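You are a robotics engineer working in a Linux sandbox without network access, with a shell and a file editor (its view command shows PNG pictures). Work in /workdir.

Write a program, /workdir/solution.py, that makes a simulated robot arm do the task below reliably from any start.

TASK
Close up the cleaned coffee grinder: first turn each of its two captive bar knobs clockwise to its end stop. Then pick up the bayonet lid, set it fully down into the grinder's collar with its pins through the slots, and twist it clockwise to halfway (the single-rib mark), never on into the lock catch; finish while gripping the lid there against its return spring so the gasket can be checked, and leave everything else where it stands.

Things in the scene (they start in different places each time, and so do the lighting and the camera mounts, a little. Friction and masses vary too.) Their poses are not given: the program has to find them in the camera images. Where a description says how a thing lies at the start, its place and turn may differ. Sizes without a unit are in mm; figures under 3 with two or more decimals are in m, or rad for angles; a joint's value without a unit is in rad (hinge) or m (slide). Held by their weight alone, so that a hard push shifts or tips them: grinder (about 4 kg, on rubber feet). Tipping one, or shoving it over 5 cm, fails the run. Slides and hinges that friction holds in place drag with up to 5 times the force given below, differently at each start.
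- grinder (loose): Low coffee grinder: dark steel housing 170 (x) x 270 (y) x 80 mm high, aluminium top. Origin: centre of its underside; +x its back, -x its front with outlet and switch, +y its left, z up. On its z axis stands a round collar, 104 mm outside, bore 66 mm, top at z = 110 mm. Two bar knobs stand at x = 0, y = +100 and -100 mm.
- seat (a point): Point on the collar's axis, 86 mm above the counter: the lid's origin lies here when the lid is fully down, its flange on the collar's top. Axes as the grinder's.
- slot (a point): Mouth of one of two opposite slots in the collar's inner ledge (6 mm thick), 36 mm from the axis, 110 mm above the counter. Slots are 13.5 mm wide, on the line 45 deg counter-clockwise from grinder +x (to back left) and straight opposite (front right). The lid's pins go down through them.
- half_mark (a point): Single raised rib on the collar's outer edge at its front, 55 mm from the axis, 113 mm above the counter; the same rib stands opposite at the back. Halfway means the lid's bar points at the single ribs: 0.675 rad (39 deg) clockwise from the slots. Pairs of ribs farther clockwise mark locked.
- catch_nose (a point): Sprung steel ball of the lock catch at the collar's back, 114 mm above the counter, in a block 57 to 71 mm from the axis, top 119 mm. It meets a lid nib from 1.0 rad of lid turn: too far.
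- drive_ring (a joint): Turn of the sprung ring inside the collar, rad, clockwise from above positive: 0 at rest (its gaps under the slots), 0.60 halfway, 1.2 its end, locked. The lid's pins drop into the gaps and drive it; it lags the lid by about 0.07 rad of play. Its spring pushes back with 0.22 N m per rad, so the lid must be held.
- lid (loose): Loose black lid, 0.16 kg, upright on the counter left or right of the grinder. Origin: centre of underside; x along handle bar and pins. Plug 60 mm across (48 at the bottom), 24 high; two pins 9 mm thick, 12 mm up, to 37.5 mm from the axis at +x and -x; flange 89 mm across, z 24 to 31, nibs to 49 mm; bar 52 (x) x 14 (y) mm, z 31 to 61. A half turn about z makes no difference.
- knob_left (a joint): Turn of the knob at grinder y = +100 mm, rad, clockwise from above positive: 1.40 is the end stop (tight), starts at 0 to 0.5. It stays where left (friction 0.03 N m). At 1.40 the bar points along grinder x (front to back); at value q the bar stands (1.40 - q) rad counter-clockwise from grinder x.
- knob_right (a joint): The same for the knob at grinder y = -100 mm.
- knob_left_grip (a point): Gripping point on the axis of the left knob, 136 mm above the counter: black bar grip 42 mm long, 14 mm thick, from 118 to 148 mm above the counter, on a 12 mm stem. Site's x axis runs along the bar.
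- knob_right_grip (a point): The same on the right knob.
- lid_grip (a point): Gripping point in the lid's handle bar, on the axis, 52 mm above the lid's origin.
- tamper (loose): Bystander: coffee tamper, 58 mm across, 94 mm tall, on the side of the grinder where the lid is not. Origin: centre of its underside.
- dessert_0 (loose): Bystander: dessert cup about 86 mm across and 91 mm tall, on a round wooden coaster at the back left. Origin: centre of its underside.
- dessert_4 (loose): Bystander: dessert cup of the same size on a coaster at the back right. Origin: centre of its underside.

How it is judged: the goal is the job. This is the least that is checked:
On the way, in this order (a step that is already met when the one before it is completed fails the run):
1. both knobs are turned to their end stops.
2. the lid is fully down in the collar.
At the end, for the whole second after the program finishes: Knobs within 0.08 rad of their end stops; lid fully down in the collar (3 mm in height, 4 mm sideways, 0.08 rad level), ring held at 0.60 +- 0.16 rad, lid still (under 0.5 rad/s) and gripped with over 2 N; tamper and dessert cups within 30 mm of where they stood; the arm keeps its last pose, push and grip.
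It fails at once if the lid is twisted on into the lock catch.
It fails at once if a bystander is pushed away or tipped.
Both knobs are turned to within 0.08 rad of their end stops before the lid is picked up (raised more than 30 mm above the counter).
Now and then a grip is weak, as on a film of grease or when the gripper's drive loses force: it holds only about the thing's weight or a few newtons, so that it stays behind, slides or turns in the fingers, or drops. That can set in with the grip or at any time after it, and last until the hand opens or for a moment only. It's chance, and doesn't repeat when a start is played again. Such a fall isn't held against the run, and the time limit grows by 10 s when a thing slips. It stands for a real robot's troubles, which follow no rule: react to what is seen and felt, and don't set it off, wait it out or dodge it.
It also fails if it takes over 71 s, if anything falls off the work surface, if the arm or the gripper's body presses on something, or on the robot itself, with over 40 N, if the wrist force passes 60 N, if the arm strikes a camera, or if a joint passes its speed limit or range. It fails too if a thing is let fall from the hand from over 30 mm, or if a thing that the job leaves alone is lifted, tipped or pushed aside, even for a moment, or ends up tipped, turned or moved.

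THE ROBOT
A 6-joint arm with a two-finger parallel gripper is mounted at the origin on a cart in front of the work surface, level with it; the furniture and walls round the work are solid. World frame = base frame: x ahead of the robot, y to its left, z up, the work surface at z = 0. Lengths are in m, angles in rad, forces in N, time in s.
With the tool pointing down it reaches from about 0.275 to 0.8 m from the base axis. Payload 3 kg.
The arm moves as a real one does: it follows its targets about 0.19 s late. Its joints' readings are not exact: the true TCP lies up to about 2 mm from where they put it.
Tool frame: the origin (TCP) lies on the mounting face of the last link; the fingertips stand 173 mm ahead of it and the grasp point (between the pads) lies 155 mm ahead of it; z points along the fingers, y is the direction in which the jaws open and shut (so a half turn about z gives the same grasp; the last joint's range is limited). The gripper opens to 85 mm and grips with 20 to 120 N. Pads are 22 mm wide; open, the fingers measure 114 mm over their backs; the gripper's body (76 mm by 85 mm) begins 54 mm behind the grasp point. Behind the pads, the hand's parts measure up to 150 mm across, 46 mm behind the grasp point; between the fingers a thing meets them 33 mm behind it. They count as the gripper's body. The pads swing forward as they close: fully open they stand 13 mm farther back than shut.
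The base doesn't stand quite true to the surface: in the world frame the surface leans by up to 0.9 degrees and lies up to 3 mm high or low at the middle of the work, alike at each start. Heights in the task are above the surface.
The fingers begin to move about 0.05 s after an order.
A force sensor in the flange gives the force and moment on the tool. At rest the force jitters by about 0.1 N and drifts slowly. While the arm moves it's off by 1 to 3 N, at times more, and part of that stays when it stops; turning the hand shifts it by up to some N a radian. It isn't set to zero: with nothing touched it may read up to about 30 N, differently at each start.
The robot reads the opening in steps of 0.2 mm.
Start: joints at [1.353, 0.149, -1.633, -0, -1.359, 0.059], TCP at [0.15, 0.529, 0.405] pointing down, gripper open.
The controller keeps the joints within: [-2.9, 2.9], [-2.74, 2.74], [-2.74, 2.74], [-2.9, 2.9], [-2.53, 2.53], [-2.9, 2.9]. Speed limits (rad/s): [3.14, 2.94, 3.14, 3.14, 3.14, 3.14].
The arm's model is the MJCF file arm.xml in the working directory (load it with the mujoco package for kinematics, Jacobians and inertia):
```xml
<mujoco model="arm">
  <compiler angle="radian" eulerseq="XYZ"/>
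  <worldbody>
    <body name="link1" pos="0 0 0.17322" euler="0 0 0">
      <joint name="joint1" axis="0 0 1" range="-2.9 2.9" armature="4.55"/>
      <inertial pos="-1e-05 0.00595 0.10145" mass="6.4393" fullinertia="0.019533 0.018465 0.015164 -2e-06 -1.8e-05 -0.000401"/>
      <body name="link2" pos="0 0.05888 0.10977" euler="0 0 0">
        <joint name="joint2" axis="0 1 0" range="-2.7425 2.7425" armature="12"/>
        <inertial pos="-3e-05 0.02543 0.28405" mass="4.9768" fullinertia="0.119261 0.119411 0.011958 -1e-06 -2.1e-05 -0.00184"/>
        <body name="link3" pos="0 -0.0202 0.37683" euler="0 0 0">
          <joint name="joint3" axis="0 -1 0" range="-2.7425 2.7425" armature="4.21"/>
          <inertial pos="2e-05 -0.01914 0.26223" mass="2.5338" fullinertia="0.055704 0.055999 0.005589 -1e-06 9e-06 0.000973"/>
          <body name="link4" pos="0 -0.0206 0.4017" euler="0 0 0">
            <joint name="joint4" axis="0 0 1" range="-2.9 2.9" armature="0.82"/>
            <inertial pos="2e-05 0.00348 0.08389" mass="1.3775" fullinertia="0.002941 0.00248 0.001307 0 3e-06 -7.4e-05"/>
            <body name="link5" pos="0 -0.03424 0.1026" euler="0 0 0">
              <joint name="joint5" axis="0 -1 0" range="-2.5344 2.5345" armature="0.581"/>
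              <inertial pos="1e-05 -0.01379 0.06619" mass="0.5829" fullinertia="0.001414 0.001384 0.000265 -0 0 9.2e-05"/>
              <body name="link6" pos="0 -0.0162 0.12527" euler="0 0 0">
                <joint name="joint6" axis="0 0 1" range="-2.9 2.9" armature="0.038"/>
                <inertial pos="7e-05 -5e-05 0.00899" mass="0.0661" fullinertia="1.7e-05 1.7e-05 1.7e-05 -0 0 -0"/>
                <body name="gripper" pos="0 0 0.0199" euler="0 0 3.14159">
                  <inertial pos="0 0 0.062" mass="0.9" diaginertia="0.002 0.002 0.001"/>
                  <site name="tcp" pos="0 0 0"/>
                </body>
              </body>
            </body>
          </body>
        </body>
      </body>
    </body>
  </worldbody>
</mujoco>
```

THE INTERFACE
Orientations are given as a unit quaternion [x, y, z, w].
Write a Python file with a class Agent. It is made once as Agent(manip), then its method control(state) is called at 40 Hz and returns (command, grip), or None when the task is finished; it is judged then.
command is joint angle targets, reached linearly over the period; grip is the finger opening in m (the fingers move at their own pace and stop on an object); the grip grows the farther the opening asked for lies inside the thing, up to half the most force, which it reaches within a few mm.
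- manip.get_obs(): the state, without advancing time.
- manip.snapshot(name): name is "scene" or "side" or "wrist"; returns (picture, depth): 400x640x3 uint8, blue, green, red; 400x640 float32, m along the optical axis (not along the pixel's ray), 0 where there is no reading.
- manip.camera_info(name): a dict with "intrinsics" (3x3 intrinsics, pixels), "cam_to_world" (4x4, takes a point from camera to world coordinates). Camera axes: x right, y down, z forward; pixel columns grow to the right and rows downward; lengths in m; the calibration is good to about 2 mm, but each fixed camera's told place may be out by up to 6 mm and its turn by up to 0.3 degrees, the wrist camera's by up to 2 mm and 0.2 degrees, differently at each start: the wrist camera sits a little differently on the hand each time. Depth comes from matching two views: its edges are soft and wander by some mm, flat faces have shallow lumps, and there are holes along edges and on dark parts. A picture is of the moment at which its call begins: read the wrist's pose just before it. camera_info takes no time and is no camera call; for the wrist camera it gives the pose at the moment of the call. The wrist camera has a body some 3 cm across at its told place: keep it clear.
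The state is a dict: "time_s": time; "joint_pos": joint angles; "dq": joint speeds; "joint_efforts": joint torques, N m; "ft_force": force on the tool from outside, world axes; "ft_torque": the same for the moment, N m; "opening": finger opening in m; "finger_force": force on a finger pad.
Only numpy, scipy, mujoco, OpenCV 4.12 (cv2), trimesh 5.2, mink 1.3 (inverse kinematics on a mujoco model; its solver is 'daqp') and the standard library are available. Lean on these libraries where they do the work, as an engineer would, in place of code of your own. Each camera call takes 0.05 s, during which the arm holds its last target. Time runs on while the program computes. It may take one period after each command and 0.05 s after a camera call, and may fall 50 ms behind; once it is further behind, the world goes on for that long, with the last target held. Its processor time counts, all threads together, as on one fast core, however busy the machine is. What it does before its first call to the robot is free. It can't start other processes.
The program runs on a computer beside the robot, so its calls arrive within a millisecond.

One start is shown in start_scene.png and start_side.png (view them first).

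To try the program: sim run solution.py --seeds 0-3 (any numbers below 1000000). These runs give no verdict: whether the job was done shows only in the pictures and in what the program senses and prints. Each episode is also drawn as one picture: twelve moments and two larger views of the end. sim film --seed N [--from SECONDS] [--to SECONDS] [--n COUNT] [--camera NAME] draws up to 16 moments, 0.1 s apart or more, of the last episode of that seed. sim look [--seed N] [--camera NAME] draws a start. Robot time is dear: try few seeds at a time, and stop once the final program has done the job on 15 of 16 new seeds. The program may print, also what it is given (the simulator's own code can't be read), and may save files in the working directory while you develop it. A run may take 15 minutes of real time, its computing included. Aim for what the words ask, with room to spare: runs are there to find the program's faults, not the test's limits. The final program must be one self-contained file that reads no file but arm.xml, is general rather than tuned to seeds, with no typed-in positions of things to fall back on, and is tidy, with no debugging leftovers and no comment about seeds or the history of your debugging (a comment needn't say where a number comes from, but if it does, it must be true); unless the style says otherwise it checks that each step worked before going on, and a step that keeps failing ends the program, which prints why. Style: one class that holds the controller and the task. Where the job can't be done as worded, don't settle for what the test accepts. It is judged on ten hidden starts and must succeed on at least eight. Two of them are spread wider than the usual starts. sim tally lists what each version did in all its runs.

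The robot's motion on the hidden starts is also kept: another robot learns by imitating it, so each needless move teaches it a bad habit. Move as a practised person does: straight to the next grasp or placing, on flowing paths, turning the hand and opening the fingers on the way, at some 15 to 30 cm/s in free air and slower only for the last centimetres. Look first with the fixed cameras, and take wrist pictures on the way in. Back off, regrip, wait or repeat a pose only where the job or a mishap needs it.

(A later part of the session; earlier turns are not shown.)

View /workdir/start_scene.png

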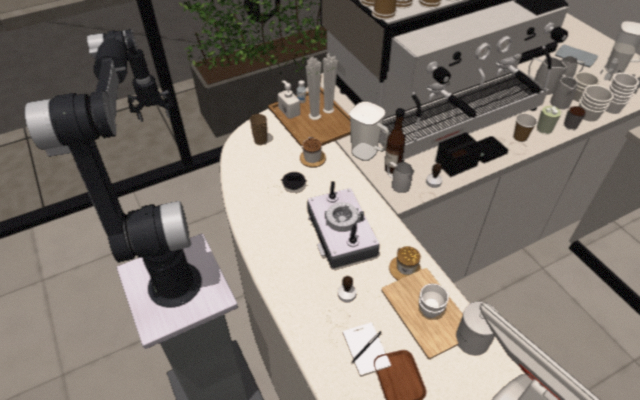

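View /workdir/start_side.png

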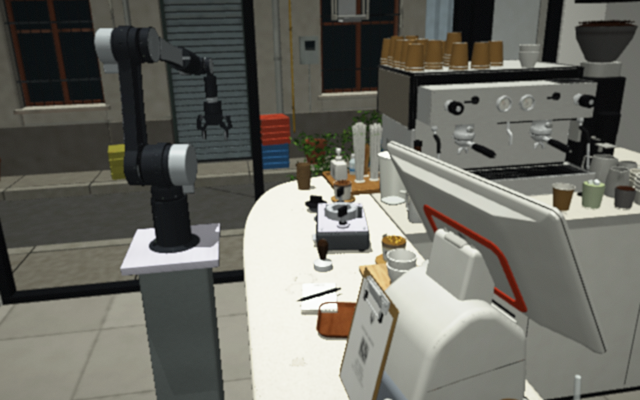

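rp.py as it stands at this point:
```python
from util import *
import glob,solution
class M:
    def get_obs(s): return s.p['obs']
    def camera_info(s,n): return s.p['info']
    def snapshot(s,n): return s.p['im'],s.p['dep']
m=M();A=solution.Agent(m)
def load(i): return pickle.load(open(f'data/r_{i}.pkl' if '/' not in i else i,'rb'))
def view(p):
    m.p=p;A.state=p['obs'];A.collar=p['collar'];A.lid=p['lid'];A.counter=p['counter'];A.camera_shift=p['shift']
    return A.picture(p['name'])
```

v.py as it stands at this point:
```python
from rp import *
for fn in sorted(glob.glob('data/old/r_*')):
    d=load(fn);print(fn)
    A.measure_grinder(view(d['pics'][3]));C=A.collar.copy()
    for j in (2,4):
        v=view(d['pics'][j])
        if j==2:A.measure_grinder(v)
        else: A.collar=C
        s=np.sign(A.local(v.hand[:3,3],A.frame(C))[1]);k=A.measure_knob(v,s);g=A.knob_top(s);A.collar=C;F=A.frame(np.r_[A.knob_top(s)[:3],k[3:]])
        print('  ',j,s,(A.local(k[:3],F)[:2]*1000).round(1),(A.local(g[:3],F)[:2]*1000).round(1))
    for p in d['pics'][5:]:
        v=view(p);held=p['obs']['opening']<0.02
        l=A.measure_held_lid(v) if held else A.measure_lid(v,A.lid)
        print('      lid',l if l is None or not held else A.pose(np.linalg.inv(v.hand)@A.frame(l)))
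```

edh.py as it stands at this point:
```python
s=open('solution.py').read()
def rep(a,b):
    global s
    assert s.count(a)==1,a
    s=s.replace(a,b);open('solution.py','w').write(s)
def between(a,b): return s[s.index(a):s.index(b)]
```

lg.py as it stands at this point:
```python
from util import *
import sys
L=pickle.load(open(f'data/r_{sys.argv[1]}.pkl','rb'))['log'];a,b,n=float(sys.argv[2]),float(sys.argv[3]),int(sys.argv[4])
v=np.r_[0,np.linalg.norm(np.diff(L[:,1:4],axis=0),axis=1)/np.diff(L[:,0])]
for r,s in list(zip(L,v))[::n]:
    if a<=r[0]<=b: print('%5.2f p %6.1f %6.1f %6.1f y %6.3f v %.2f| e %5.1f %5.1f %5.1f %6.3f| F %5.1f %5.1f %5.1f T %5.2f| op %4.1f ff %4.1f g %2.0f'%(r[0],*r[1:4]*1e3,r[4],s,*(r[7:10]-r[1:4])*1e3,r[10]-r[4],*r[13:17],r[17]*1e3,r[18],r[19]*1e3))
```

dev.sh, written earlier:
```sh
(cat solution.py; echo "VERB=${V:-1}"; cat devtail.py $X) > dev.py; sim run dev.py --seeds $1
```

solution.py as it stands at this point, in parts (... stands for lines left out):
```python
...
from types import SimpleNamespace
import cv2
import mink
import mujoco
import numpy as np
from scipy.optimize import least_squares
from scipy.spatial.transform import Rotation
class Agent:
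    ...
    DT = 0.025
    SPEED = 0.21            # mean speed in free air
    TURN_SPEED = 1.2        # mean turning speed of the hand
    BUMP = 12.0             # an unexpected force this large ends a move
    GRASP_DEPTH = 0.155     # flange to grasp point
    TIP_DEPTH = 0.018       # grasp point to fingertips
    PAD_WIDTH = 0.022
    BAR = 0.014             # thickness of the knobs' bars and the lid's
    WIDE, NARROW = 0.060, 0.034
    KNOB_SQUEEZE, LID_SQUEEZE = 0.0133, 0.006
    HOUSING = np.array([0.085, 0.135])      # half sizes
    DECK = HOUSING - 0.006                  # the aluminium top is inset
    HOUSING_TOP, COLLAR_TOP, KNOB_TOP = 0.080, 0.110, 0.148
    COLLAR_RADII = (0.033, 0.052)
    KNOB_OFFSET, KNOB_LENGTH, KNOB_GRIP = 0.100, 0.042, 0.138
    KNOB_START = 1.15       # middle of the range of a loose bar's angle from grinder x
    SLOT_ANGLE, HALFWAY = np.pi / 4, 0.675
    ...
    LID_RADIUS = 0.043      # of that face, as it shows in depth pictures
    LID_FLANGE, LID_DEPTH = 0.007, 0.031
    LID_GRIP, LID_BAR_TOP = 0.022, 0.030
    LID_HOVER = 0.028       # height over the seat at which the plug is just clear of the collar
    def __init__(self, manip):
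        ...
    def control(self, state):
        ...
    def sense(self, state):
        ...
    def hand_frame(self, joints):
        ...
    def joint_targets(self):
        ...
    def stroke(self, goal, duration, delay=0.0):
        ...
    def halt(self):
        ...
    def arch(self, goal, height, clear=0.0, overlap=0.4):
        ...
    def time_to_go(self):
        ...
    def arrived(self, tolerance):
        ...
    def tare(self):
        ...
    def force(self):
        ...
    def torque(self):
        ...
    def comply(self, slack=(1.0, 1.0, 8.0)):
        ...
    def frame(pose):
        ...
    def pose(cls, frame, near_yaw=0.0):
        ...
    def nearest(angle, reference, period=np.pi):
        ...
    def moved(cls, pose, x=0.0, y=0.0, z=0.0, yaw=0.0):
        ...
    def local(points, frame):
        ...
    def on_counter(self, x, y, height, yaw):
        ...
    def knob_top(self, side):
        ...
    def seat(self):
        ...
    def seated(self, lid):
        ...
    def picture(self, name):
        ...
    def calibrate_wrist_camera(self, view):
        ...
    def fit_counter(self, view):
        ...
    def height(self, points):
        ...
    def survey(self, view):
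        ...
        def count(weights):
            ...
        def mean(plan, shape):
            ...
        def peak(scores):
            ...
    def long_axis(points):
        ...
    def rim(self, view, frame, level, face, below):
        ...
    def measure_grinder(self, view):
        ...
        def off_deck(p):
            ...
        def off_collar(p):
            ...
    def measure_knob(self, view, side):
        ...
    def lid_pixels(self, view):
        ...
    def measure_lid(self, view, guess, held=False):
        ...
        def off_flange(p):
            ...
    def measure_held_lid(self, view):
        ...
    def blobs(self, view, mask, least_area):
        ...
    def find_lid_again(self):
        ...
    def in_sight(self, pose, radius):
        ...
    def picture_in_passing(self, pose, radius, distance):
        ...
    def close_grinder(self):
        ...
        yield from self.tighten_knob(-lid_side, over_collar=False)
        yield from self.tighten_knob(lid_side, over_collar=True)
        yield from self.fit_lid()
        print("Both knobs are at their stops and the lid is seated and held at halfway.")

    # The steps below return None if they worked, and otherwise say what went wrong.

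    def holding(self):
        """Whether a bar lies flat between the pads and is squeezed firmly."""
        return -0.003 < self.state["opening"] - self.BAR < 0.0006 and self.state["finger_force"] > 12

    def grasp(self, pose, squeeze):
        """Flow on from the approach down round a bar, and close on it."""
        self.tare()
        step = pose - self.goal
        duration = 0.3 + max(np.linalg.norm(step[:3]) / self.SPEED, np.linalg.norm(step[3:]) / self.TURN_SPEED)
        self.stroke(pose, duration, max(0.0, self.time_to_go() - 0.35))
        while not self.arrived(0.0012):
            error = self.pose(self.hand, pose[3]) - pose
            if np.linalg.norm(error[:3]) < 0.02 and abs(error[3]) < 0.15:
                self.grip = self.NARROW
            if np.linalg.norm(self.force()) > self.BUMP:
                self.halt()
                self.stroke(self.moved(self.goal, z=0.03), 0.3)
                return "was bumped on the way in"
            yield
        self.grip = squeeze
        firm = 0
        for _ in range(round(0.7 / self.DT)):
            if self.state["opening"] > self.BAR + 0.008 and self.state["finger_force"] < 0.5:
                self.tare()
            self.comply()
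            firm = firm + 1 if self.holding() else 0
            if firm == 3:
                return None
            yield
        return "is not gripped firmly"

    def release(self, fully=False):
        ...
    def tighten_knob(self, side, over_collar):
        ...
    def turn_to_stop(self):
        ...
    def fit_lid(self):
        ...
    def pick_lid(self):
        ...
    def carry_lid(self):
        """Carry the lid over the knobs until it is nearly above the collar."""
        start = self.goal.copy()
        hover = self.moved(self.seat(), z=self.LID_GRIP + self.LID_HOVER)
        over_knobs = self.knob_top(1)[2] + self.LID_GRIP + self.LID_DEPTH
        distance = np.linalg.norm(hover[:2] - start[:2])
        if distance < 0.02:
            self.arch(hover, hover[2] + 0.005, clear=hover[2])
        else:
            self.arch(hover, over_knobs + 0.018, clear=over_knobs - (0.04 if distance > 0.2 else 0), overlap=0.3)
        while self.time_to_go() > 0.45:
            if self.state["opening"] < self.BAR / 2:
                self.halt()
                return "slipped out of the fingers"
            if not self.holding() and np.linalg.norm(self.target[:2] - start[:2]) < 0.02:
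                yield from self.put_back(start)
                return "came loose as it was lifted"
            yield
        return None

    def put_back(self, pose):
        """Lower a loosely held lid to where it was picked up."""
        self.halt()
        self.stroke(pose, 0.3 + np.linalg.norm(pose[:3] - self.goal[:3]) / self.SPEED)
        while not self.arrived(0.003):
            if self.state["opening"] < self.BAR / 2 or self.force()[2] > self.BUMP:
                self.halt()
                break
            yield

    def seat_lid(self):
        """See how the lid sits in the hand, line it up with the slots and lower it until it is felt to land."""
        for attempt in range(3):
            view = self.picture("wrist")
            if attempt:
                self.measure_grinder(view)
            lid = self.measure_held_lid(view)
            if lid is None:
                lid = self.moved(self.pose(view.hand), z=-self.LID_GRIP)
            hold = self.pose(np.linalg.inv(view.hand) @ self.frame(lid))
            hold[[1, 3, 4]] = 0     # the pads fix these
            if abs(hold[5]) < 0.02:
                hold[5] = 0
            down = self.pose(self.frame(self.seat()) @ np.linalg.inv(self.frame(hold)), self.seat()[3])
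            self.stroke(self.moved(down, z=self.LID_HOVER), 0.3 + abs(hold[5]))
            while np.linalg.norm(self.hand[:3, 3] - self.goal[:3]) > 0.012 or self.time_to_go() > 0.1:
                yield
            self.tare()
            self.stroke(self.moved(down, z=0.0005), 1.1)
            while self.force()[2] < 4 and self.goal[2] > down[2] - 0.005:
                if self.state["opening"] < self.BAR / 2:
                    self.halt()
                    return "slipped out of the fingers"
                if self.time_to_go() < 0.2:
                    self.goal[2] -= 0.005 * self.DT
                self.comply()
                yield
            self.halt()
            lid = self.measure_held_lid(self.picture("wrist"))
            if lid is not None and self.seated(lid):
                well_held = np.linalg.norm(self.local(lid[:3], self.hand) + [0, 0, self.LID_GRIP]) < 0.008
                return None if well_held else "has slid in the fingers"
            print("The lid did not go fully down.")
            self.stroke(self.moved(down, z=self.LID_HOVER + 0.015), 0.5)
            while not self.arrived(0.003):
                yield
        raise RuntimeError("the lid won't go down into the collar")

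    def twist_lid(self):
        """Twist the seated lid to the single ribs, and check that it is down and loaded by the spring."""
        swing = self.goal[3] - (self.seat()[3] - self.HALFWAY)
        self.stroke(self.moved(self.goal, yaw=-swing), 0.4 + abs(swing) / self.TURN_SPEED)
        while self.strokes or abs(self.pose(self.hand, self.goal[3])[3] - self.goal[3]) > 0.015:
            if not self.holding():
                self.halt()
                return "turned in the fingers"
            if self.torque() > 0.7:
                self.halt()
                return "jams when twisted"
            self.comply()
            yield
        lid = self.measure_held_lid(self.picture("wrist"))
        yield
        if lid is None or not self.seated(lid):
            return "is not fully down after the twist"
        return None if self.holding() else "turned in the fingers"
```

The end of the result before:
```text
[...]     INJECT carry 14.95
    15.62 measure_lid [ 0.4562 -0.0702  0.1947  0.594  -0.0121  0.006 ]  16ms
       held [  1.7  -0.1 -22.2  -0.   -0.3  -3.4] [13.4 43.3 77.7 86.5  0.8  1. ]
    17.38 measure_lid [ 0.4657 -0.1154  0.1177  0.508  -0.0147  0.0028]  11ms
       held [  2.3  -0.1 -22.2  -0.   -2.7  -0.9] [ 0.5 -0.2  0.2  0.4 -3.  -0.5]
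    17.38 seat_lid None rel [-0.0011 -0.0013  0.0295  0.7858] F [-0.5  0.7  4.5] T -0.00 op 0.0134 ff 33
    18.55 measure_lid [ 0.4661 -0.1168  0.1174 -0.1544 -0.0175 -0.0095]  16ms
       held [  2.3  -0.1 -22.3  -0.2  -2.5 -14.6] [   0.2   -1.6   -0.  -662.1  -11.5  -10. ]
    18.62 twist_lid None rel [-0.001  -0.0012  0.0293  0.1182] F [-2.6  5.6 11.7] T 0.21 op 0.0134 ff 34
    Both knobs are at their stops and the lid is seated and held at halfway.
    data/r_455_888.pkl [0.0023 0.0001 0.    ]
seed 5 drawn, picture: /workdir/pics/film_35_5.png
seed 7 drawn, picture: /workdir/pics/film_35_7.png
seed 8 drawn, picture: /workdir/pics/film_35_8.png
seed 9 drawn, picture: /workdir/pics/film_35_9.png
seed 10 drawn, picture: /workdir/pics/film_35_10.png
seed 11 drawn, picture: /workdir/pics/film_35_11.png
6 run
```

```bash
cd /workdir; mkdir -p data/drop; cp data/r_595_319.pkl data/r_605_031.pkl data/drop; cat > v.py <<'E'
from rp import *
rows=[]
for i in('595_319','605_031'):
    P=load(i)['pics'];print([(p['name'],round(p['obs']['time_s'],1)) for p in P])
    w=[p for p in P if p['name']=='wrist'];s=[p for p in P if p['name']=='scene']
    rows.append(np.hstack([w[-1]['im'],cv2.resize(s[-1]['im'][110:243,220:433],(640,400))]))
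cv2.imwrite('pics/a.png',np.vstack(rows))
E
python v.py; sim film --seed 9 --from 13.9 --to 14.5 --n 6 --camera wrist
```

View /workdir/pics/a.png

```text
[('wrist', 0.0), ('scene', 0.1), ('wrist', 3.6), ('wrist', 7.1), ('wrist', 7.4), ('wrist', 11.6), ('wrist', 14.8), ('scene', 14.8), ('wrist', 15.4), ('wrist', 15.9), ('scene', 16.0), ('wrist', 16.0), ('wrist', 16.3), ('scene', 16.4), ('wrist', 16.4), ('wrist', 17.0), ('scene', 17.0), ('wrist', 17.1), ('wrist', 17.4), ('scene', 17.5), ('wrist', 17.5)]
[('wrist', 0.0), ('scene', 0.1), ('wrist', 4.1), ('wrist', 7.8), ('wrist', 8.1), ('wrist', 12.8), ('wrist', 17.1), ('scene', 17.1), ('wrist', 17.4)]
picture: /workdir/pics/part_0_9.png
```

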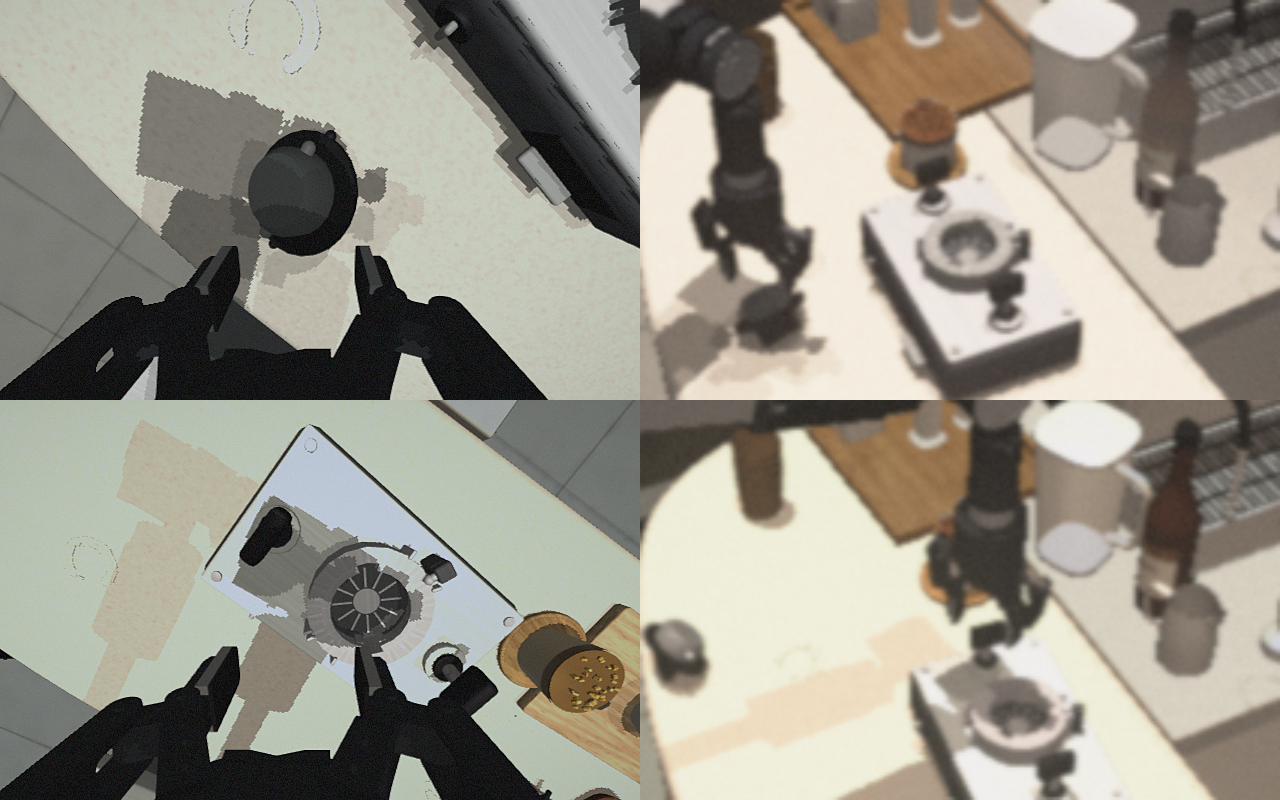

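```bash
cd /workdir; python - <<'E'
from edh import *
rep(between("    def halt(","    def arch("),'''    def halt(self, coast=False):
        """Drop all strokes and hold the hand where it is, or let it coast out without going lower."""
        self.strokes = []
        self.goal = self.pose(self.hand, self.target[3])
        if coast:
            self.goal = np.r_[self.target[:2], max(self.target[2], self.goal[2]), self.target[3:]]

''')
rep(between("    def holding(","    def grasp("),'''    def holding(self):
        """Whether a bar lies flat between the pads and is squeezed firmly."""
        return not self.empty() and self.state["opening"] < self.BAR + 0.0009 and self.state["finger_force"] > 10

    def empty(self):
        return self.state["opening"] < self.BAR - 0.0025

''')
rep('''            self.arch(hover, over_knobs + 0.018, clear=over_knobs - (0.04 if distance > 0.2 else 0), overlap=0.3)
''','''            clear = start[2] + 0.06 if distance > 0.21 else over_knobs
            self.arch(hover, over_knobs + 0.015, clear=clear, overlap=0.3)
''')
rep('''            if self.state["opening"] < self.BAR / 2:
                self.halt()
                return "slipped out of the fingers"
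            if not self.holding() and''','''            if self.empty():
                self.halt(coast=True)
                return "slipped out of the fingers"
            if not self.holding() and''')
rep('''            if self.state["opening"] < self.BAR / 2 or self.force()''','''            if self.empty() or self.force()''')
rep(between("    def seat_lid(","    def twist_lid("),'''    def seat_lid(self):
        """See how the lid sits in the hand, line it up with the slots, lower it and see that it is down."""
        for attempt in range(3):
            view = self.picture("wrist")
            if attempt:
                self.measure_grinder(view)
            lid = self.measure_held_lid(view)
            if lid is None:
                lid = self.moved(self.pose(view.hand), z=-self.LID_GRIP)
            hold = self.pose(np.linalg.inv(view.hand) @ self.frame(lid))
            hold[[1, 3, 4]] = 0     # the pads fix these
            if abs(hold[5]) < 0.02:
                hold[5] = 0
            down = self.pose(self.frame(self.seat()) @ np.linalg.inv(self.frame(hold)), self.seat()[3])
            up = self.moved(self.collar, z=1.0) - self.collar
            self.stroke(down + self.LID_HOVER * up, 0.3 + abs(hold[5]))
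            yield from self.lower_lid(down)
            if self.empty():
                return "slipped out of the fingers"
            lid = self.measure_held_lid(self.picture("wrist"))
            if lid is not None and self.seated(lid):
                shift = np.linalg.norm(self.local(lid[:3], self.hand) + [0, 0, self.LID_GRIP])
                return None if shift < 0.006 and abs(hold[5]) < 0.04 else "has shifted in the fingers"
            print("The lid did not go fully down.")
            self.stroke(down + (self.LID_HOVER + 0.015) * up, 0.5)
            while not self.arrived(0.003) and not self.empty():
                yield
        raise RuntimeError("the lid won't go down into the collar")

    def lower_lid(self, down):
        """Finish the approach, then go slowly down to the pose and on until the lid is felt to land."""
        self.tare()
        entering = False
        while self.goal[2] > down[2] - 0.005 and not self.empty() and self.force()[2] < (4 if entering else 8):
            if entering:
                if self.time_to_go() < 0.2:
                    self.goal[2] -= 0.005 * self.DT
                self.comply()
            elif self.time_to_go() < 0.1 and np.linalg.norm(self.hand[:3, 3] - self.goal[:3]) < 0.012:
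                entering = True
                self.tare()
                self.stroke(down, 1.1)
            yield
        self.halt()

''')
E
V=0 bash dev.sh 12-19 | grep -v -e drawn -e held.\\[
```

```text
seed 12: ran (18.72 s, 0.17 s of it while the program computed)
  peaks (forces smoothed over 0.04 s; joint_speed as a share of its limit): {'wrist_N': 14.57, 'joint_speed': 0.62}
  printed:
    5.53 turn_to_stop None rel [ 0.0011  0.0975  0.0288 -0.0019] F [ 4.2 -6.3 14. ] T 0.73 op 0.0136 ff 20
    9.60 turn_to_stop None rel [ 0.0004 -0.1012  0.0291 -0.0098] F [ 8.8 -5.5  8.5] T 0.84 op 0.0138 ff 20
    16.15 seat_lid None rel [-0.0009 -0.0008  0.0302  0.7856] F [-1.   0.2  6.7] T 0.01 op 0.0130 ff 61
    17.38 twist_lid None rel [-0.0006 -0.0007  0.0301  0.1172] F [ 4.2 -5.   8.5] T 0.63 op 0.0130 ff 61
    Both knobs are at their stops and the lid is seated and held at halfway.
    data/r_600_499.pkl [-0.     -0.0006  0.    ]
seed 13: ran (19.75 s, 0.17 s of it while the program computed)
  peaks (forces smoothed over 0.04 s; joint_speed as a share of its limit): {'wrist_N': 23.02, 'joint_speed': 0.5}
  printed:
    6.50 turn_to_stop None rel [ 0.0011 -0.1002  0.0289 -0.0063] F [ 2.8 -6.2  4.7] T 0.03 op 0.0136 ff 19
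    10.75 turn_to_stop None rel [-0.0003  0.1003  0.0284 -0.0179] F [ 4.  -6.  10.4] T -0.17 op 0.0138 ff 22
    17.18 seat_lid None rel [-0.0014 -0.0014  0.03    0.7854] F [-0.5  1.3  5.5] T 0.00 op 0.0128 ff 62
    18.40 twist_lid None rel [-0.0013 -0.0015  0.0299  0.1165] F [-2.8  5.6 11.3] T 0.08 op 0.0128 ff 62
    Both knobs are at their stops and the lid is seated and held at halfway.
    data/r_515_313.pkl [0.0006 0.0006 0.    ]
seed 14: ran (20.16 s, 0.18 s of it while the program computed)
  peaks (forces smoothed over 0.04 s; joint_speed as a share of its limit): {'wrist_N': 15.66, 'joint_speed': 0.61}
  printed:
    5.51 turn_to_stop None rel [ 0.001   0.0973  0.0291 -0.0056] F [ 4.2 -5.4  7.4] T 0.23 op 0.0138 ff 19
    9.31 turn_to_stop None rel [ 0.0001 -0.1009  0.0287 -0.0029] F [ 2.6 -6.1  4. ] T 0.17 op 0.0138 ff 19
    The lid came loose as it was lifted.
    17.58 seat_lid None rel [-0.0012 -0.0012  0.0299  0.7856] F [-0.6  0.8  4.3] T -0.01 op 0.0130 ff 60
    18.81 twist_lid None rel [-0.0011 -0.0011  0.0298  0.1166] F [-1.   2.9  9.2] T 0.20 op 0.0130 ff 61
    Both knobs are at their stops and the lid is seated and held at halfway.
    data/r_630_735.pkl [0.0015 0.     0.    ]
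seed 15: ran (19.38 s, 0.18 s of it while the program computed)
  peaks (forces smoothed over 0.04 s; joint_speed as a share of its limit): {'wrist_N': 19.67, 'joint_speed': 0.6}
  printed:
    5.63 turn_to_stop None rel [ 0.0018  0.0981  0.0293 -0.005 ] F [ 1.1 -7.2 10.7] T 0.10 op 0.0136 ff 20
    9.78 turn_to_stop None rel [ 0.0001 -0.1011  0.0291 -0.0086] F [ 2.  -3.7 15.8] T 0.08 op 0.0138 ff 20
    16.81 seat_lid None rel [-0.0007 -0.0006  0.0309  0.7855] F [-1.1  0.5  5.7] T 0.00 op 0.0128 ff 61
    18.03 twist_lid None rel [-0.0003 -0.0005  0.0309  0.117 ] F [-0.1 -4.4  8.9] T 0.10 op 0.0128 ff 61
    Both knobs are at their stops and the lid is seated and held at halfway.
    data/r_660_240.pkl [ 0.0004 -0.0022  0.    ]
seed 16: ran (17.42 s, 0.19 s of it while the program computed)
  peaks (forces smoothed over 0.04 s; joint_speed as a share of its limit): {'wrist_N': 18.92, 'joint_speed': 0.64}
  printed:
    5.12 turn_to_stop None rel [ 0.0011  0.0981  0.0286 -0.0078] F [ 1.5 -2.4  1.9] T 0.19 op 0.0136 ff 19
    8.99 turn_to_stop None rel [-0.0008 -0.1006  0.0286 -0.0151] F [-0.7 -1.  13.9] T 0.10 op 0.0138 ff 21
    14.82 seat_lid None rel [-0.0005 -0.0002  0.0301  0.7856] F [-1.2  0.5  6.2] T 0.00 op 0.0128 ff 61
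    16.07 twist_lid None rel [-0.0004 -0.0002  0.0301  0.1192] F [-2.3 -1.5 14.5] T 0.16 op 0.0128 ff 62
    Both knobs are at their stops and the lid is seated and held at halfway.
    data/r_505_663.pkl [ 0.0014 -0.0009  0.    ]
seed 17: ran (17.64 s, 0.17 s of it while the program computed)
  peaks (forces smoothed over 0.04 s; joint_speed as a share of its limit): {'wrist_N': 12.13, 'joint_speed': 0.64}
  printed:
    5.67 turn_to_stop None rel [ 0.0022  0.0972  0.0287 -0.0191] F [ 1.3 -7.6  7.2] T 0.48 op 0.0138 ff 24
    9.59 turn_to_stop None rel [-0.0002 -0.1011  0.0287 -0.0224] F [ 1.1 -6.1  8.6] T 0.42 op 0.0138 ff 26
    15.04 seat_lid None rel [-0.0004  0.0001  0.0302  0.7855] F [-1.1  0.7  6.3] T -0.01 op 0.0128 ff 60
    16.29 twist_lid None rel [-0.0002  0.      0.0301  0.1201] F [-1.7 -7.5 13.7] T 0.30 op 0.0128 ff 61
    Both knobs are at their stops and the lid is seated and held at halfway.
    data/r_505_1472.pkl [-0.0007 -0.0007  0.    ]
seed 18: ran (22.35 s, 0.17 s of it while the program computed)
  peaks (forces smoothed over 0.04 s; joint_speed as a share of its limit): {'wrist_N': 15.53, 'joint_speed': 0.47}
  printed:
    6.05 turn_to_stop None rel [ 0.0005 -0.1005  0.0284 -0.031 ] F [-0.4  0.5 10. ] T 0.15 op 0.0138 ff 29
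    9.95 turn_to_stop None rel [-0.0002  0.1003  0.0284 -0.0199] F [  5.8 -13.   10.5] T 0.20 op 0.0138 ff 26
    The lid came loose as it was lifted.
    The lid came loose as it was lifted.
    19.77 seat_lid None rel [-0.0002 -0.0002  0.0296  0.7854] F [-0.6  0.8  5.2] T -0.01 op 0.0130 ff 60
    21.00 twist_lid None rel [ 0.0001 -0.0003  0.0295  0.1169] F [-1.4 -1.1 12.1] T 0.10 op 0.0130 ff 61
    Both knobs are at their stops and the lid is seated and held at halfway.
    data/r_505_632.pkl [ 0.0018 -0.      0.    ]
seed 19: ran (17.72 s, 0.17 s of it while the program computed)
  peaks (forces smoothed over 0.04 s; joint_speed as a share of its limit): {'wrist_N': 14.66, 'joint_speed': 0.63}
  printed:
    5.55 turn_to_stop None rel [ 0.0005  0.098   0.0285 -0.0065] F [ 1.7 -5.1 12. ] T 0.45 op 0.0138 ff 23
    9.32 turn_to_stop None rel [ 0.0017 -0.1009  0.0284 -0.0065] F [ 4.6 -5.3  7.6] T 0.38 op 0.0138 ff 21
    15.15 seat_lid None rel [-0.0004 -0.0002  0.0305  0.7854] F [-1.3  0.5  7. ] T -0.01 op 0.0130 ff 62
    16.38 twist_lid None rel [-0.0004 -0.0002  0.0305  0.1172] F [ 0.1 -4.9 13.7] T 0.25 op 0.0130 ff 62
    Both knobs are at their stops and the lid is seated and held at halfway.
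    data/r_525_494.pkl [ 0.0012 -0.0016  0.    ]
8 run
```

```bash
cd /workdir; python lg.py 630_735 11.9 14.2 2; echo; python lg.py 505_632 12.5 16.6 2; cat > st.py <<'E'
from rp import *
for f in sorted(glob.glob('data/r_*')):
    L=load(f)['log'];k=(abs(L[:,19]-0.0133)<1e-5)&(L[:,18]>0);k&=np.roll(k,1)&np.roll(k,2)&np.roll(k,3)
    v=np.linalg.norm(np.diff(L[:,1:4],axis=0),axis=1)/np.diff(L[:,0])
    print(f,L[k,17].max(),L[k,18].min().round(1),v.max().round(2))
E
python st.py
```

```text
11.93 p  446.2 -264.7   57.1 y  1.205 v 0.01| e  -0.7   0.2  -1.7  0.000| F  -0.0   0.0   0.0 T  0.00| op 31.5 ff  0.0 g  6
11.98 p  446.1 -264.6   56.7 y  1.206 v 0.01| e  -0.6   0.1  -1.3  0.000| F  -0.0   0.0   0.0 T  0.00| op 24.5 ff  0.0 g  6
12.03 p  446.0 -264.6   56.4 y  1.206 v 0.01| e  -0.5   0.1  -1.0 -0.000| F  -0.0  -0.0   0.2 T -0.00| op 16.9 ff  0.0 g  6
12.08 p  446.1 -264.6   56.4 y  1.206 v 0.01| e  -0.6   0.2  -1.0 -0.000| F   0.7  -0.5  13.3 T -0.01| op 13.0 ff 62.7 g  6
12.13 p  446.1 -264.7   56.4 y  1.206 v 0.00| e  -0.6   0.2   0.6 -0.000| F   0.7   0.7  15.3 T -0.01| op 13.0 ff 62.3 g  6
12.18 p  446.1 -264.7   56.4 y  1.206 v 0.00| e  -0.6   0.2   5.4 -0.000| F   0.9   1.0  15.9 T -0.01| op 13.0 ff 62.3 g  6
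12.23 p  446.1 -264.6   56.4 y  1.206 v 0.00| e  -0.6   0.2  13.1 -0.000| F   0.9   1.0  16.0 T -0.00| op 13.0 ff 62.3 g  6
12.28 p  446.0 -264.6   56.3 y  1.206 v 0.00| e  -0.5   0.1  23.6 -0.000| F   0.2  -0.8   7.3 T  0.01| op 13.0 ff 60.6 g  6
12.33 p  445.5 -264.4   56.6 y  1.206 v 0.02| e  -0.0  -0.1  35.9 -0.000| F  -0.0  -0.7   0.4 T  0.01| op 13.6 ff 28.7 g  6
12.38 p  443.4 -263.4   59.2 y  1.206 v 0.09| e   2.1  -1.1  47.6  0.000| F  -0.1  -0.4  -1.9 T  0.01| op 13.6 ff 18.1 g  6
12.43 p  440.8 -262.1   65.1 y  1.206 v 0.15| e   4.8  -2.3  57.1 -0.001| F  -0.1   0.2  -2.8 T  0.00| op 13.6 ff 15.0 g  6
12.48 p  439.8 -261.6   74.5 y  1.206 v 0.20| e   0.1  -0.0  -0.2 -0.000| F   0.0   0.3  -2.6 T -0.00| op 13.6 ff  9.9 g  6
12.53 p  440.3 -261.9   86.6 y  1.206 v 0.25| e   0.0   0.0   0.0  0.000| F  -0.0   0.3  -0.7 T  0.01| op 11.3 ff  0.0 g 60
12.58 p  441.7 -262.7   96.0 y  1.206 v 0.15| e  -1.5   0.8  -9.4  0.000| F  -0.1   0.1   3.0 T  0.01| op  6.2 ff  0.0 g 60
12.63 p  442.4 -263.0   96.6 y  1.206 v 0.01| e  -2.1   1.1 -10.0  0.000| F  -0.0   0.2   1.3 T  0.01| op 12.2 ff  0.0 g 60
12.68 p  443.1 -263.4   95.6 y  1.206 v 0.03| e  -2.8   1.5  -9.0  0.000| F  -0.1   0.0   1.2 T  0.01| op 19.6 ff  0.0 g 60
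12.73 p  443.4 -263.5   93.9 y  1.206 v 0.04| e  -3.1   1.6  -7.3  0.000| F  -0.1  -0.1   1.0 T -0.00| op 27.0 ff  0.0 g 60
12.78 p  442.8 -263.2   91.8 y  1.206 v 0.04| e  -2.6   1.3  -5.2  0.000| F  -0.1  -0.0   1.2 T  0.00| op 34.6 ff  0.0 g 60
12.83 p  441.9 -262.8   90.0 y  1.206 v 0.04| e  -1.6   0.8  -3.4  0.000| F  -0.0   0.0   1.0 T  0.01| op 42.0 ff  0.0 g 60
12.88 p  441.3 -262.4   88.8 y  1.206 v 0.03| e  -1.0   0.5  -2.2  0.000| F  -0.1   0.1   0.7 T -0.00| op 49.4 ff  0.0 g 60
12.93 p  440.9 -262.3   88.0 y  1.206 v 0.01| e  -0.6   0.3  -1.4  0.000| F  -0.1   0.1   0.8 T -0.01| op 56.9 ff  0.0 g 60
13.08 p  440.6 -262.1   87.2 y  1.206 v 0.00| e  -0.4   0.3  -0.4 -0.001| F  -0.0  -0.0  -0.1 T -0.00| op 59.9 ff  0.0 g 60
13.13 p  440.6 -262.1   87.1 y  1.206 v 0.00| e  -0.4   0.6   0.2 -0.002| F   0.0  -0.1  -0.1 T -0.00| op 59.9 ff  0.0 g 60
13.18 p  440.5 -262.0   87.0 y  1.206 v 0.00| e  -0.4   1.0  -0.8 -0.004| F   0.0  -0.0   0.1 T -0.00| op 59.9 ff  0.0 g 60
13.23 p  440.3 -261.9   86.6 y  1.206 v 0.01| e  -0.3   1.3  -5.1 -0.006| F   0.0  -0.0   0.1 T -0.00| op 59.9 ff  0.0 g 60
13.28 p  439.9 -261.7   85.6 y  1.206 v 0.02| e  -0.0   1.2 -13.1 -0.007| F   0.0  -0.1   0.4 T -0.00| op 59.9 ff  0.0 g 60
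13.33 p  439.5 -261.5   83.9 y  1.205 v 0.04| e   0.2   0.9 -19.1 -0.005| F   0.0   0.0   0.2 T  0.00| op 59.9 ff  0.0 g 60
13.38 p  439.7 -261.6   81.6 y  1.202 v 0.05| e   0.0   0.9 -21.8 -0.002| F   0.0   0.0   0.2 T  0.00| op 59.9 ff  0.0 g 60
13.43 p  440.2 -261.8   77.8 y  1.201 v 0.08| e  -0.4   1.1 -21.3 -0.001| F   0.1  -0.0   0.3 T  0.01| op 59.9 ff  0.0 g 60
13.48 p  440.3 -261.8   72.7 y  1.200 v 0.11| e  -0.6   1.1 -17.3  0.000| F   0.1  -0.1  -0.3 T  0.01| op 59.9 ff  0.0 g 34
13.53 p  439.9 -261.6   67.1 y  1.199 v 0.11| e  -0.2   0.9 -11.7  0.001| F   0.1  -0.0  -0.1 T  0.01| op 59.9 ff  0.0 g 34
13.58 p  439.4 -261.3   62.2 y  1.199 v 0.09| e   0.3   0.6  -6.8  0.001| F   0.1  -0.0  -0.8 T  0.01| op 54.2 ff  0.0 g 34
13.63 p  438.9 -261.1   58.8 y  1.199 v 0.06| e   0.8   0.4  -3.4  0.001| F   0.1   0.1  -0.3 T  0.01| op 46.8 ff  0.0 g 34
13.68 p  438.7 -261.2   56.9 y  1.199 v 0.03| e   1.0   0.5  -1.4  0.001| F  -0.0   0.0   0.0 T  0.00| op 39.3 ff  0.0 g  6
13.73 p  438.8 -261.4   56.1 y  1.199 v 0.01| e   0.9   0.7  -0.7  0.001| F  -0.0   0.0   0.0 T  0.00| op 31.9 ff  0.0 g  6
13.78 p  439.0 -261.5   55.8 y  1.199 v 0.01| e   0.7   0.8  -0.4  0.001| F  -0.0   0.0   0.0 T  0.00| op 24.5 ff  0.0 g  6
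13.83 p  439.2 -261.6   55.8 y  1.199 v 0.00| e   0.5   0.9  -0.4  0.001| F   0.0  -0.1  -0.0 T  0.00| op 16.9 ff  0.0 g  6
13.88 p  439.5 -261.8   56.0 y  1.199 v 0.01| e   0.2   1.1  -0.5  0.001| F   0.6   0.4  13.8 T  0.01| op 13.0 ff 62.7 g  6
13.93 p  439.5 -261.8   56.0 y  1.199 v 0.00| e   0.2   1.1   1.1  0.001| F   0.2   1.3  14.5 T  0.01| op 13.0 ff 61.9 g  6
13.98 p  439.5 -261.8   56.0 y  1.199 v 0.00| e   0.2   1.1   5.9  0.001| F   0.4   1.5  14.6 T  0.01| op 13.0 ff 61.9 g  6
14.03 p  439.5 -261.8   56.0 y  1.199 v 0.00| e   0.2   1.1  13.6  0.001| F   0.3   1.5  14.5 T  0.00| op 13.0 ff 61.9 g  6
14.08 p  439.5 -261.8   56.0 y  1.199 v 0.00| e   0.2   1.1  24.0  0.001| F   0.4   1.5  14.6 T  0.00| op 13.0 ff 61.9 g  6
14.13 p  439.0 -261.5   56.4 y  1.199 v 0.02| e   0.7   0.8  36.2  0.001| F   0.0  -0.3   1.9 T -0.01| op 13.0 ff 59.5 g  6
14.18 p  437.2 -260.7   59.0 y  1.199 v 0.08| e   2.5  -0.0  47.8  0.001| F  -0.0  -0.5  -2.1 T -0.01| op 13.0 ff 59.5 g  6

12.53 p  435.0  344.1   60.6 y  1.690 v 0.09| e  -2.5  -2.6 -10.1  0.004| F   0.1   0.0  -2.4 T -0.19| op 57.5 ff  0.0 g 34
12.57 p  434.1  343.4   57.3 y  1.691 v 0.06| e  -1.6  -1.9  -6.7  0.003| F   0.1  -0.0  -3.0 T -0.20| op 50.5 ff  0.0 g 34
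12.62 p  433.5  343.0   55.2 y  1.691 v 0.04| e  -1.0  -1.5  -4.7  0.002| F   0.2  -0.1  -2.6 T -0.20| op 43.1 ff  0.0 g 34
12.68 p  433.2  342.8   54.0 y  1.692 v 0.02| e  -0.7  -1.3  -3.4  0.002| F   0.2  -0.1  -2.5 T -0.20| op 35.6 ff  0.0 g 34
12.72 p  433.0  342.7   53.2 y  1.692 v 0.01| e  -0.5  -1.2  -2.6  0.002| F   0.2  -0.1  -2.1 T -0.20| op 34.0 ff  0.0 g 34
12.78 p  432.9  342.6   52.6 y  1.692 v 0.01| e  -0.4  -1.1  -2.0  0.002| F   0.2  -0.2  -2.0 T -0.19| op 34.0 ff  0.0 g 34
12.82 p  432.7  342.5   52.2 y  1.692 v 0.01| e  -0.2  -1.0  -1.6  0.002| F  -0.0   0.0   0.0 T  0.00| op 34.0 ff  0.0 g  6
12.88 p  432.6  342.4   51.8 y  1.692 v 0.01| e  -0.1  -0.9  -1.2  0.002| F  -0.0   0.0   0.0 T  0.00| op 34.0 ff  0.0 g  6
12.93 p  432.4  342.3   51.5 y  1.692 v 0.01| e   0.1  -0.8  -0.9  0.002| F  -0.0   0.0   0.0 T  0.00| op 28.0 ff  0.0 g  6
12.97 p  432.4  342.1   51.3 y  1.693 v 0.01| e   0.1  -0.6  -0.7  0.001| F  -0.0   0.0   0.1 T  0.00| op 20.6 ff  0.0 g  6
13.03 p  432.5  341.9   51.2 y  1.693 v 0.01| e  -0.0  -0.4  -0.6  0.001| F  -0.2   0.7  11.0 T  0.02| op 13.4 ff 28.9 g  6
13.07 p  432.8  342.0   51.3 y  1.694 v 0.00| e  -0.3  -0.5  -0.2  0.000| F   1.1   1.7  13.2 T -0.01| op 13.0 ff 62.7 g  6
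13.12 p  432.7  342.0   51.3 y  1.694 v 0.00| e  -0.3  -0.5   2.9  0.000| F   0.2   2.0  13.0 T -0.03| op 13.0 ff 62.5 g  6
13.18 p  432.7  342.0   51.3 y  1.694 v 0.00| e  -0.3  -0.5   9.1  0.000| F  -0.0   2.0  12.8 T -0.02| op 13.0 ff 62.5 g  6
13.22 p  432.7  342.0   51.2 y  1.694 v 0.00| e  -0.2  -0.5  18.2  0.000| F   0.3   0.8   8.5 T -0.02| op 13.0 ff 61.6 g  6
13.28 p  432.7  341.9   51.2 y  1.694 v 0.00| e  -0.2  -0.4  29.7  0.000| F   0.6   0.0   3.0 T -0.01| op 13.2 ff 45.2 g  6
13.32 p  431.7  341.0   52.3 y  1.694 v 0.05| e   0.8   0.4  42.0  0.000| F   0.4  -0.5  -1.3 T -0.01| op 13.6 ff 18.5 g  6
13.38 p  429.7  339.2   56.5 y  1.694 v 0.12| e   2.8   2.3  52.8  0.000| F   0.3  -0.5  -2.4 T -0.02| op 13.6 ff 15.2 g  6
13.43 p  428.0  337.6   64.1 y  1.694 v 0.17| e   4.7   3.2  61.0 -0.003| F   0.0  -0.2  -3.1 T -0.02| op 13.6 ff 11.9 g  6
13.47 p  427.8  337.4   74.9 y  1.694 v 0.23| e   0.1   0.1  -6.5  0.000| F   0.0   0.3  -1.9 T -0.02| op 13.6 ff  6.4 g  6
13.53 p  428.6  338.1   87.0 y  1.694 v 0.23| e  -0.5  -0.4  -5.8  0.000| F   0.0  -0.0   1.0 T -0.02| op  7.4 ff  0.0 g 60
13.57 p  429.8  339.1   91.5 y  1.694 v 0.05| e  -1.7  -1.5 -10.3  0.000| F   0.2  -0.3   2.4 T -0.01| op  8.7 ff  0.0 g 60
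13.62 p  430.1  339.4   90.9 y  1.694 v 0.02| e  -2.0  -1.8  -9.7  0.000| F   0.1  -0.1   0.8 T -0.02| op 15.9 ff  0.0 g 60
13.68 p  430.6  339.9   89.5 y  1.694 v 0.03| e  -2.5  -2.2  -8.3 -0.000| F   0.1  -0.1   0.3 T -0.02| op 23.3 ff  0.0 g 60
13.72 p  430.6  339.9   87.7 y  1.694 v 0.04| e  -2.5  -2.3  -6.5 -0.000| F   0.1  -0.2  -0.0 T -0.02| op 30.7 ff  0.0 g 60
13.78 p  430.0  339.4   85.8 y  1.694 v 0.04| e  -1.9  -1.7  -4.6 -0.000| F   0.1  -0.1   0.1 T -0.01| op 38.3 ff  0.0 g 60
13.82 p  429.3  338.7   84.2 y  1.694 v 0.03| e  -1.2  -1.1  -3.0 -0.000| F   0.0  -0.1  -0.2 T -0.02| op 45.7 ff  0.0 g 60
13.88 p  428.8  338.3   83.2 y  1.694 v 0.02| e  -0.7  -0.7  -2.0 -0.000| F   0.1  -0.1  -0.6 T -0.02| op 53.1 ff  0.0 g 60
13.93 p  428.6  338.1   82.6 y  1.694 v 0.01| e  -0.5  -0.4  -1.3  0.000| F  -0.0   0.0   0.0 T  0.00| op 59.3 ff  0.0 g 60
14.07 p  428.4  337.9   81.8 y  1.694 v 0.00| e  -0.4   0.0   0.0  0.001| F   0.0  -0.0   0.2 T  0.01| op 59.9 ff  0.0 g 60
14.12 p  428.3  337.9   81.7 y  1.694 v 0.00| e  -0.6   0.5   0.2  0.004| F  -0.0  -0.1   0.3 T  0.01| op 59.9 ff  0.0 g 60
14.18 p  428.2  337.8   81.5 y  1.694 v 0.01| e  -0.9   1.0  -2.1  0.006| F   0.0  -0.1   0.2 T  0.02| op 59.9 ff  0.0 g 60
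14.22 p  428.1  337.7   81.0 y  1.696 v 0.01| e  -0.9   1.3  -8.3  0.007| F   0.0  -0.1   0.1 T  0.02| op 59.9 ff  0.0 g 60
14.28 p  428.0  337.6   79.9 y  1.698 v 0.02| e  -0.9   1.4 -16.8  0.007| F  -0.0   0.0   0.5 T  0.01| op 59.9 ff  0.0 g 60
14.32 p  428.1  337.7   78.2 y  1.700 v 0.04| e  -1.0   1.2 -20.8  0.005| F  -0.0   0.0   0.5 T  0.01| op 59.9 ff  0.0 g 60
14.38 p  428.6  338.2   75.5 y  1.702 v 0.07| e  -1.5   0.6 -22.2  0.003| F  -0.0   0.1   1.4 T  0.01| op 59.9 ff  0.0 g 60
14.43 p  428.9  338.5   70.9 y  1.704 v 0.10| e  -1.9   0.3 -19.8  0.002| F  -0.0   0.0   1.4 T  0.00| op 59.9 ff  0.0 g 60
14.47 p  428.8  338.4   65.4 y  1.706 v 0.11| e  -1.8   0.4 -14.6 -0.000| F  -0.1   0.0   0.8 T -0.01| op 59.9 ff  0.0 g 34
14.53 p  428.3  338.0   59.9 y  1.707 v 0.10| e  -1.3   0.7  -9.2 -0.001| F  -0.0  -0.0   0.7 T  0.00| op 57.5 ff  0.0 g 34
14.57 p  427.5  337.9   55.7 y  1.707 v 0.08| e  -0.5   0.8  -4.9 -0.001| F  -0.1   0.1   0.3 T  0.00| op 50.5 ff  0.0 g 34
14.62 p  427.0  337.9   53.0 y  1.707 v 0.05| e   0.0   0.8  -2.2 -0.001| F  -0.0   0.0   0.0 T  0.00| op 43.1 ff  0.0 g  6
14.68 p  426.9  338.0   51.7 y  1.707 v 0.02| e   0.1   0.7  -0.9 -0.001| F  -0.0   0.0   0.0 T  0.00| op 35.6 ff  0.0 g  6
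14.72 p  427.1  338.3   51.2 y  1.707 v 0.01| e  -0.0   0.5  -0.4 -0.001| F  -0.0   0.0   0.0 T  0.00| op 28.2 ff  0.0 g  6
14.78 p  427.2  338.5   51.2 y  1.707 v 0.01| e  -0.1   0.3  -0.4 -0.001| F   0.0  -0.0   0.2 T  0.00| op 20.8 ff  0.0 g  6
14.82 p  427.3  338.7   51.2 y  1.707 v 0.00| e  -0.2   0.1  -0.4 -0.001| F  -0.1   1.2   9.9 T -0.00| op 13.4 ff 28.5 g  6
14.88 p  427.4  338.8   51.3 y  1.707 v 0.00| e  -0.4  -0.1  -0.0 -0.001| F  -0.5   1.2  14.3 T  0.01| op 13.0 ff 62.9 g  6
14.93 p  427.5  338.8   51.3 y  1.707 v 0.00| e  -0.4  -0.1   3.1 -0.001| F  -0.7   2.0  14.8 T  0.01| op 13.0 ff 62.8 g  6
14.97 p  427.5  338.8   51.3 y  1.707 v 0.00| e  -0.4  -0.1   9.3 -0.001| F  -0.8   2.1  14.9 T  0.00| op 13.0 ff 62.8 g  6
15.03 p  427.4  338.8   51.2 y  1.707 v 0.00| e  -0.4  -0.0  18.4 -0.001| F  -0.0   0.5   9.6 T -0.00| op 13.0 ff 61.7 g  6
15.07 p  427.4  338.8   51.2 y  1.707 v 0.00| e  -0.3  -0.0  29.8 -0.001| F   0.3  -0.2   3.0 T -0.00| op 13.2 ff 45.2 g  6
15.12 p  426.6  338.0   52.5 y  1.707 v 0.05| e   0.5   0.7  42.0 -0.001| F   0.3  -0.5  -0.4 T -0.00| op 13.8 ff 14.8 g  6
15.18 p  424.5  336.2   56.8 y  1.706 v 0.12| e   2.5   2.6  52.7 -0.001| F   0.2  -0.7  -2.3 T  0.01| op 13.8 ff 12.2 g  6
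15.22 p  422.9  334.7   64.5 y  1.706 v 0.18| e   0.0   0.0  -0.2 -0.000| F   0.0  -0.3  -1.8 T  0.01| op 13.8 ff  9.5 g  6
15.28 p  422.8  334.6   75.3 y  1.706 v 0.23| e   0.6   0.5 -12.2  0.000| F  -0.0   0.4  -1.9 T  0.01| op 13.8 ff  4.7 g  6
15.32 p  423.9  335.6   84.0 y  1.706 v 0.14| e  -0.7  -0.6  -3.3 -0.000| F  -0.0   0.1   1.9 T  0.01| op  7.4 ff  0.0 g 60
15.38 p  424.7  336.2   84.2 y  1.706 v 0.02| e  -1.5  -1.3  -3.5  0.000| F  -0.0   0.0   0.8 T  0.01| op  8.7 ff  0.0 g 60
15.43 p  425.2  336.7   83.5 y  1.706 v 0.02| e  -2.0  -1.7  -2.8 -0.000| F   0.1  -0.1   0.2 T  0.01| op 15.9 ff  0.0 g 60
15.47 p  425.1  336.6   83.2 y  1.706 v 0.00| e  -1.9  -1.7  -2.5  0.000| F   0.1  -0.1   0.4 T  0.00| op 23.3 ff  0.0 g 60
15.53 p  425.1  336.6   83.1 y  1.706 v 0.00| e  -1.9  -1.7  -2.4 -0.000| F   0.0  -0.0   0.4 T  0.00| op 30.7 ff  0.0 g 60
15.57 p  425.1  336.6   83.1 y  1.706 v 0.00| e  -1.9  -1.7  -2.4 -0.000| F   0.0  -0.0   0.4 T  0.01| op 38.3 ff  0.0 g 60
15.62 p  425.0  336.6   82.9 y  1.706 v 0.00| e  -1.8  -1.6  -2.2 -0.000| F   0.0  -0.0   0.4 T  0.01| op 45.7 ff  0.0 g 60
15.68 p  425.0  336.5   82.7 y  1.706 v 0.00| e  -1.8  -1.6  -2.0 -0.000| F   0.0   0.0   0.5 T  0.01| op 53.1 ff  0.0 g 60
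15.72 p  424.9  336.5   82.5 y  1.706 v 0.01| e  -1.7  -1.5  -2.1 -0.000| F  -0.0   0.0   0.0 T  0.00| op 59.3 ff  0.0 g 60
15.82 p  424.4  336.0   81.8 y  1.706 v 0.01| e  -1.3  -1.0  -4.3 -0.001| F  -0.0   0.0   0.2 T  0.00| op 59.9 ff  0.0 g 60
15.88 p  424.1  335.7   81.3 y  1.706 v 0.01| e  -1.2  -0.4  -9.7 -0.003| F  -0.1   0.1   0.4 T -0.00| op 59.9 ff  0.0 g 60
15.93 p  423.6  335.3   80.5 y  1.706 v 0.02| e  -1.0   0.3 -15.2 -0.004| F   0.0  -0.1   0.6 T -0.00| op 59.9 ff  0.0 g 60
15.97 p  422.8  334.6   78.7 y  1.706 v 0.05| e  -0.4   1.2 -18.5 -0.006| F  -0.1   0.0   0.9 T  0.01| op 59.9 ff  0.0 g 60
16.02 p  422.7  334.6   75.2 y  1.706 v 0.08| e  -0.4   1.4 -19.4 -0.007| F  -0.2   0.0   1.1 T  0.01| op 59.9 ff  0.0 g 60
16.07 p  422.8  335.2   70.5 y  1.705 v 0.10| e  -0.6   0.9 -17.9 -0.007| F  -0.1  -0.0   0.6 T  0.01| op 59.9 ff  0.0 g 34
16.12 p  422.5  335.5   65.3 y  1.704 v 0.10| e  -0.3   0.7 -14.3 -0.006| F  -0.0  -0.0  -0.5 T  0.01| op 59.9 ff  0.0 g 34
16.18 p  421.9  335.6   60.4 y  1.702 v 0.10| e   0.2   0.6  -9.5 -0.004| F  -0.0  -0.0  -0.6 T  0.02| op 54.2 ff  0.0 g 34
16.23 p  421.5  335.5   56.3 y  1.701 v 0.08| e   0.6   0.6  -5.4 -0.003| F  -0.1   0.1  -0.5 T  0.01| op 46.8 ff  0.0 g 34
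16.27 p  421.2  335.6   53.5 y  1.700 v 0.05| e   0.9   0.6  -2.6 -0.002| F  -0.1   0.1  -0.2 T  0.02| op 39.3 ff  0.0 g 34
16.32 p  421.2  335.7   51.9 y  1.699 v 0.03| e   0.9   0.5  -1.0 -0.001| F  -0.0   0.0   0.0 T  0.00| op 34.2 ff  0.0 g  6
16.38 p  421.3  335.9   51.3 y  1.699 v 0.01| e   0.8   0.3  -0.4 -0.001| F  -0.0   0.0   0.0 T  0.00| op 31.5 ff  0.0 g  6
16.43 p  421.6  336.1   51.1 y  1.698 v 0.01| e   0.6   0.0  -0.2 -0.000| F  -0.0   0.0   0.0 T  0.00| op 24.5 ff  0.0 g  6
16.48 p  421.8  336.3   51.1 y  1.698 v 0.00| e   0.4  -0.1  -0.2 -0.000| F   0.1  -0.0  -0.0 T  0.00| op 16.9 ff  0.0 g  6
16.52 p  422.0  336.5   51.2 y  1.698 v 0.01| e   0.1  -0.4  -0.3 -0.000| F   1.1   0.8   9.6 T -0.01| op 13.0 ff 61.5 g  6
16.57 p  422.0  336.5   51.2 y  1.698 v 0.00| e   0.1  -0.4   1.3 -0.000| F  -0.0   2.1  12.3 T  0.00| op 13.0 ff 61.3 g  6
data/r_455_888.pkl 0.013802 19.3 0.32
data/r_470_243.pkl 0.013802 14.5 0.32
data/r_505_1472.pkl 0.013802 19.0 0.31
data/r_505_632.pkl 0.013802 19.3 0.32
data/r_505_663.pkl 0.013802 18.3 0.31
data/r_515_313.pkl 0.013802 18.4 0.32
data/r_525_494.pkl 0.013802 18.8 0.31
Traceback (most recent call last):
  File "/workdir/st.py", line 5, in <module>
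    print(f,L[k,17].max(),L[k,18].min().round(1),v.max().round(2))
            ~~~~~~~~~~~^^
ValueError: zero-size array to reduction operation maximum which has no identity
```

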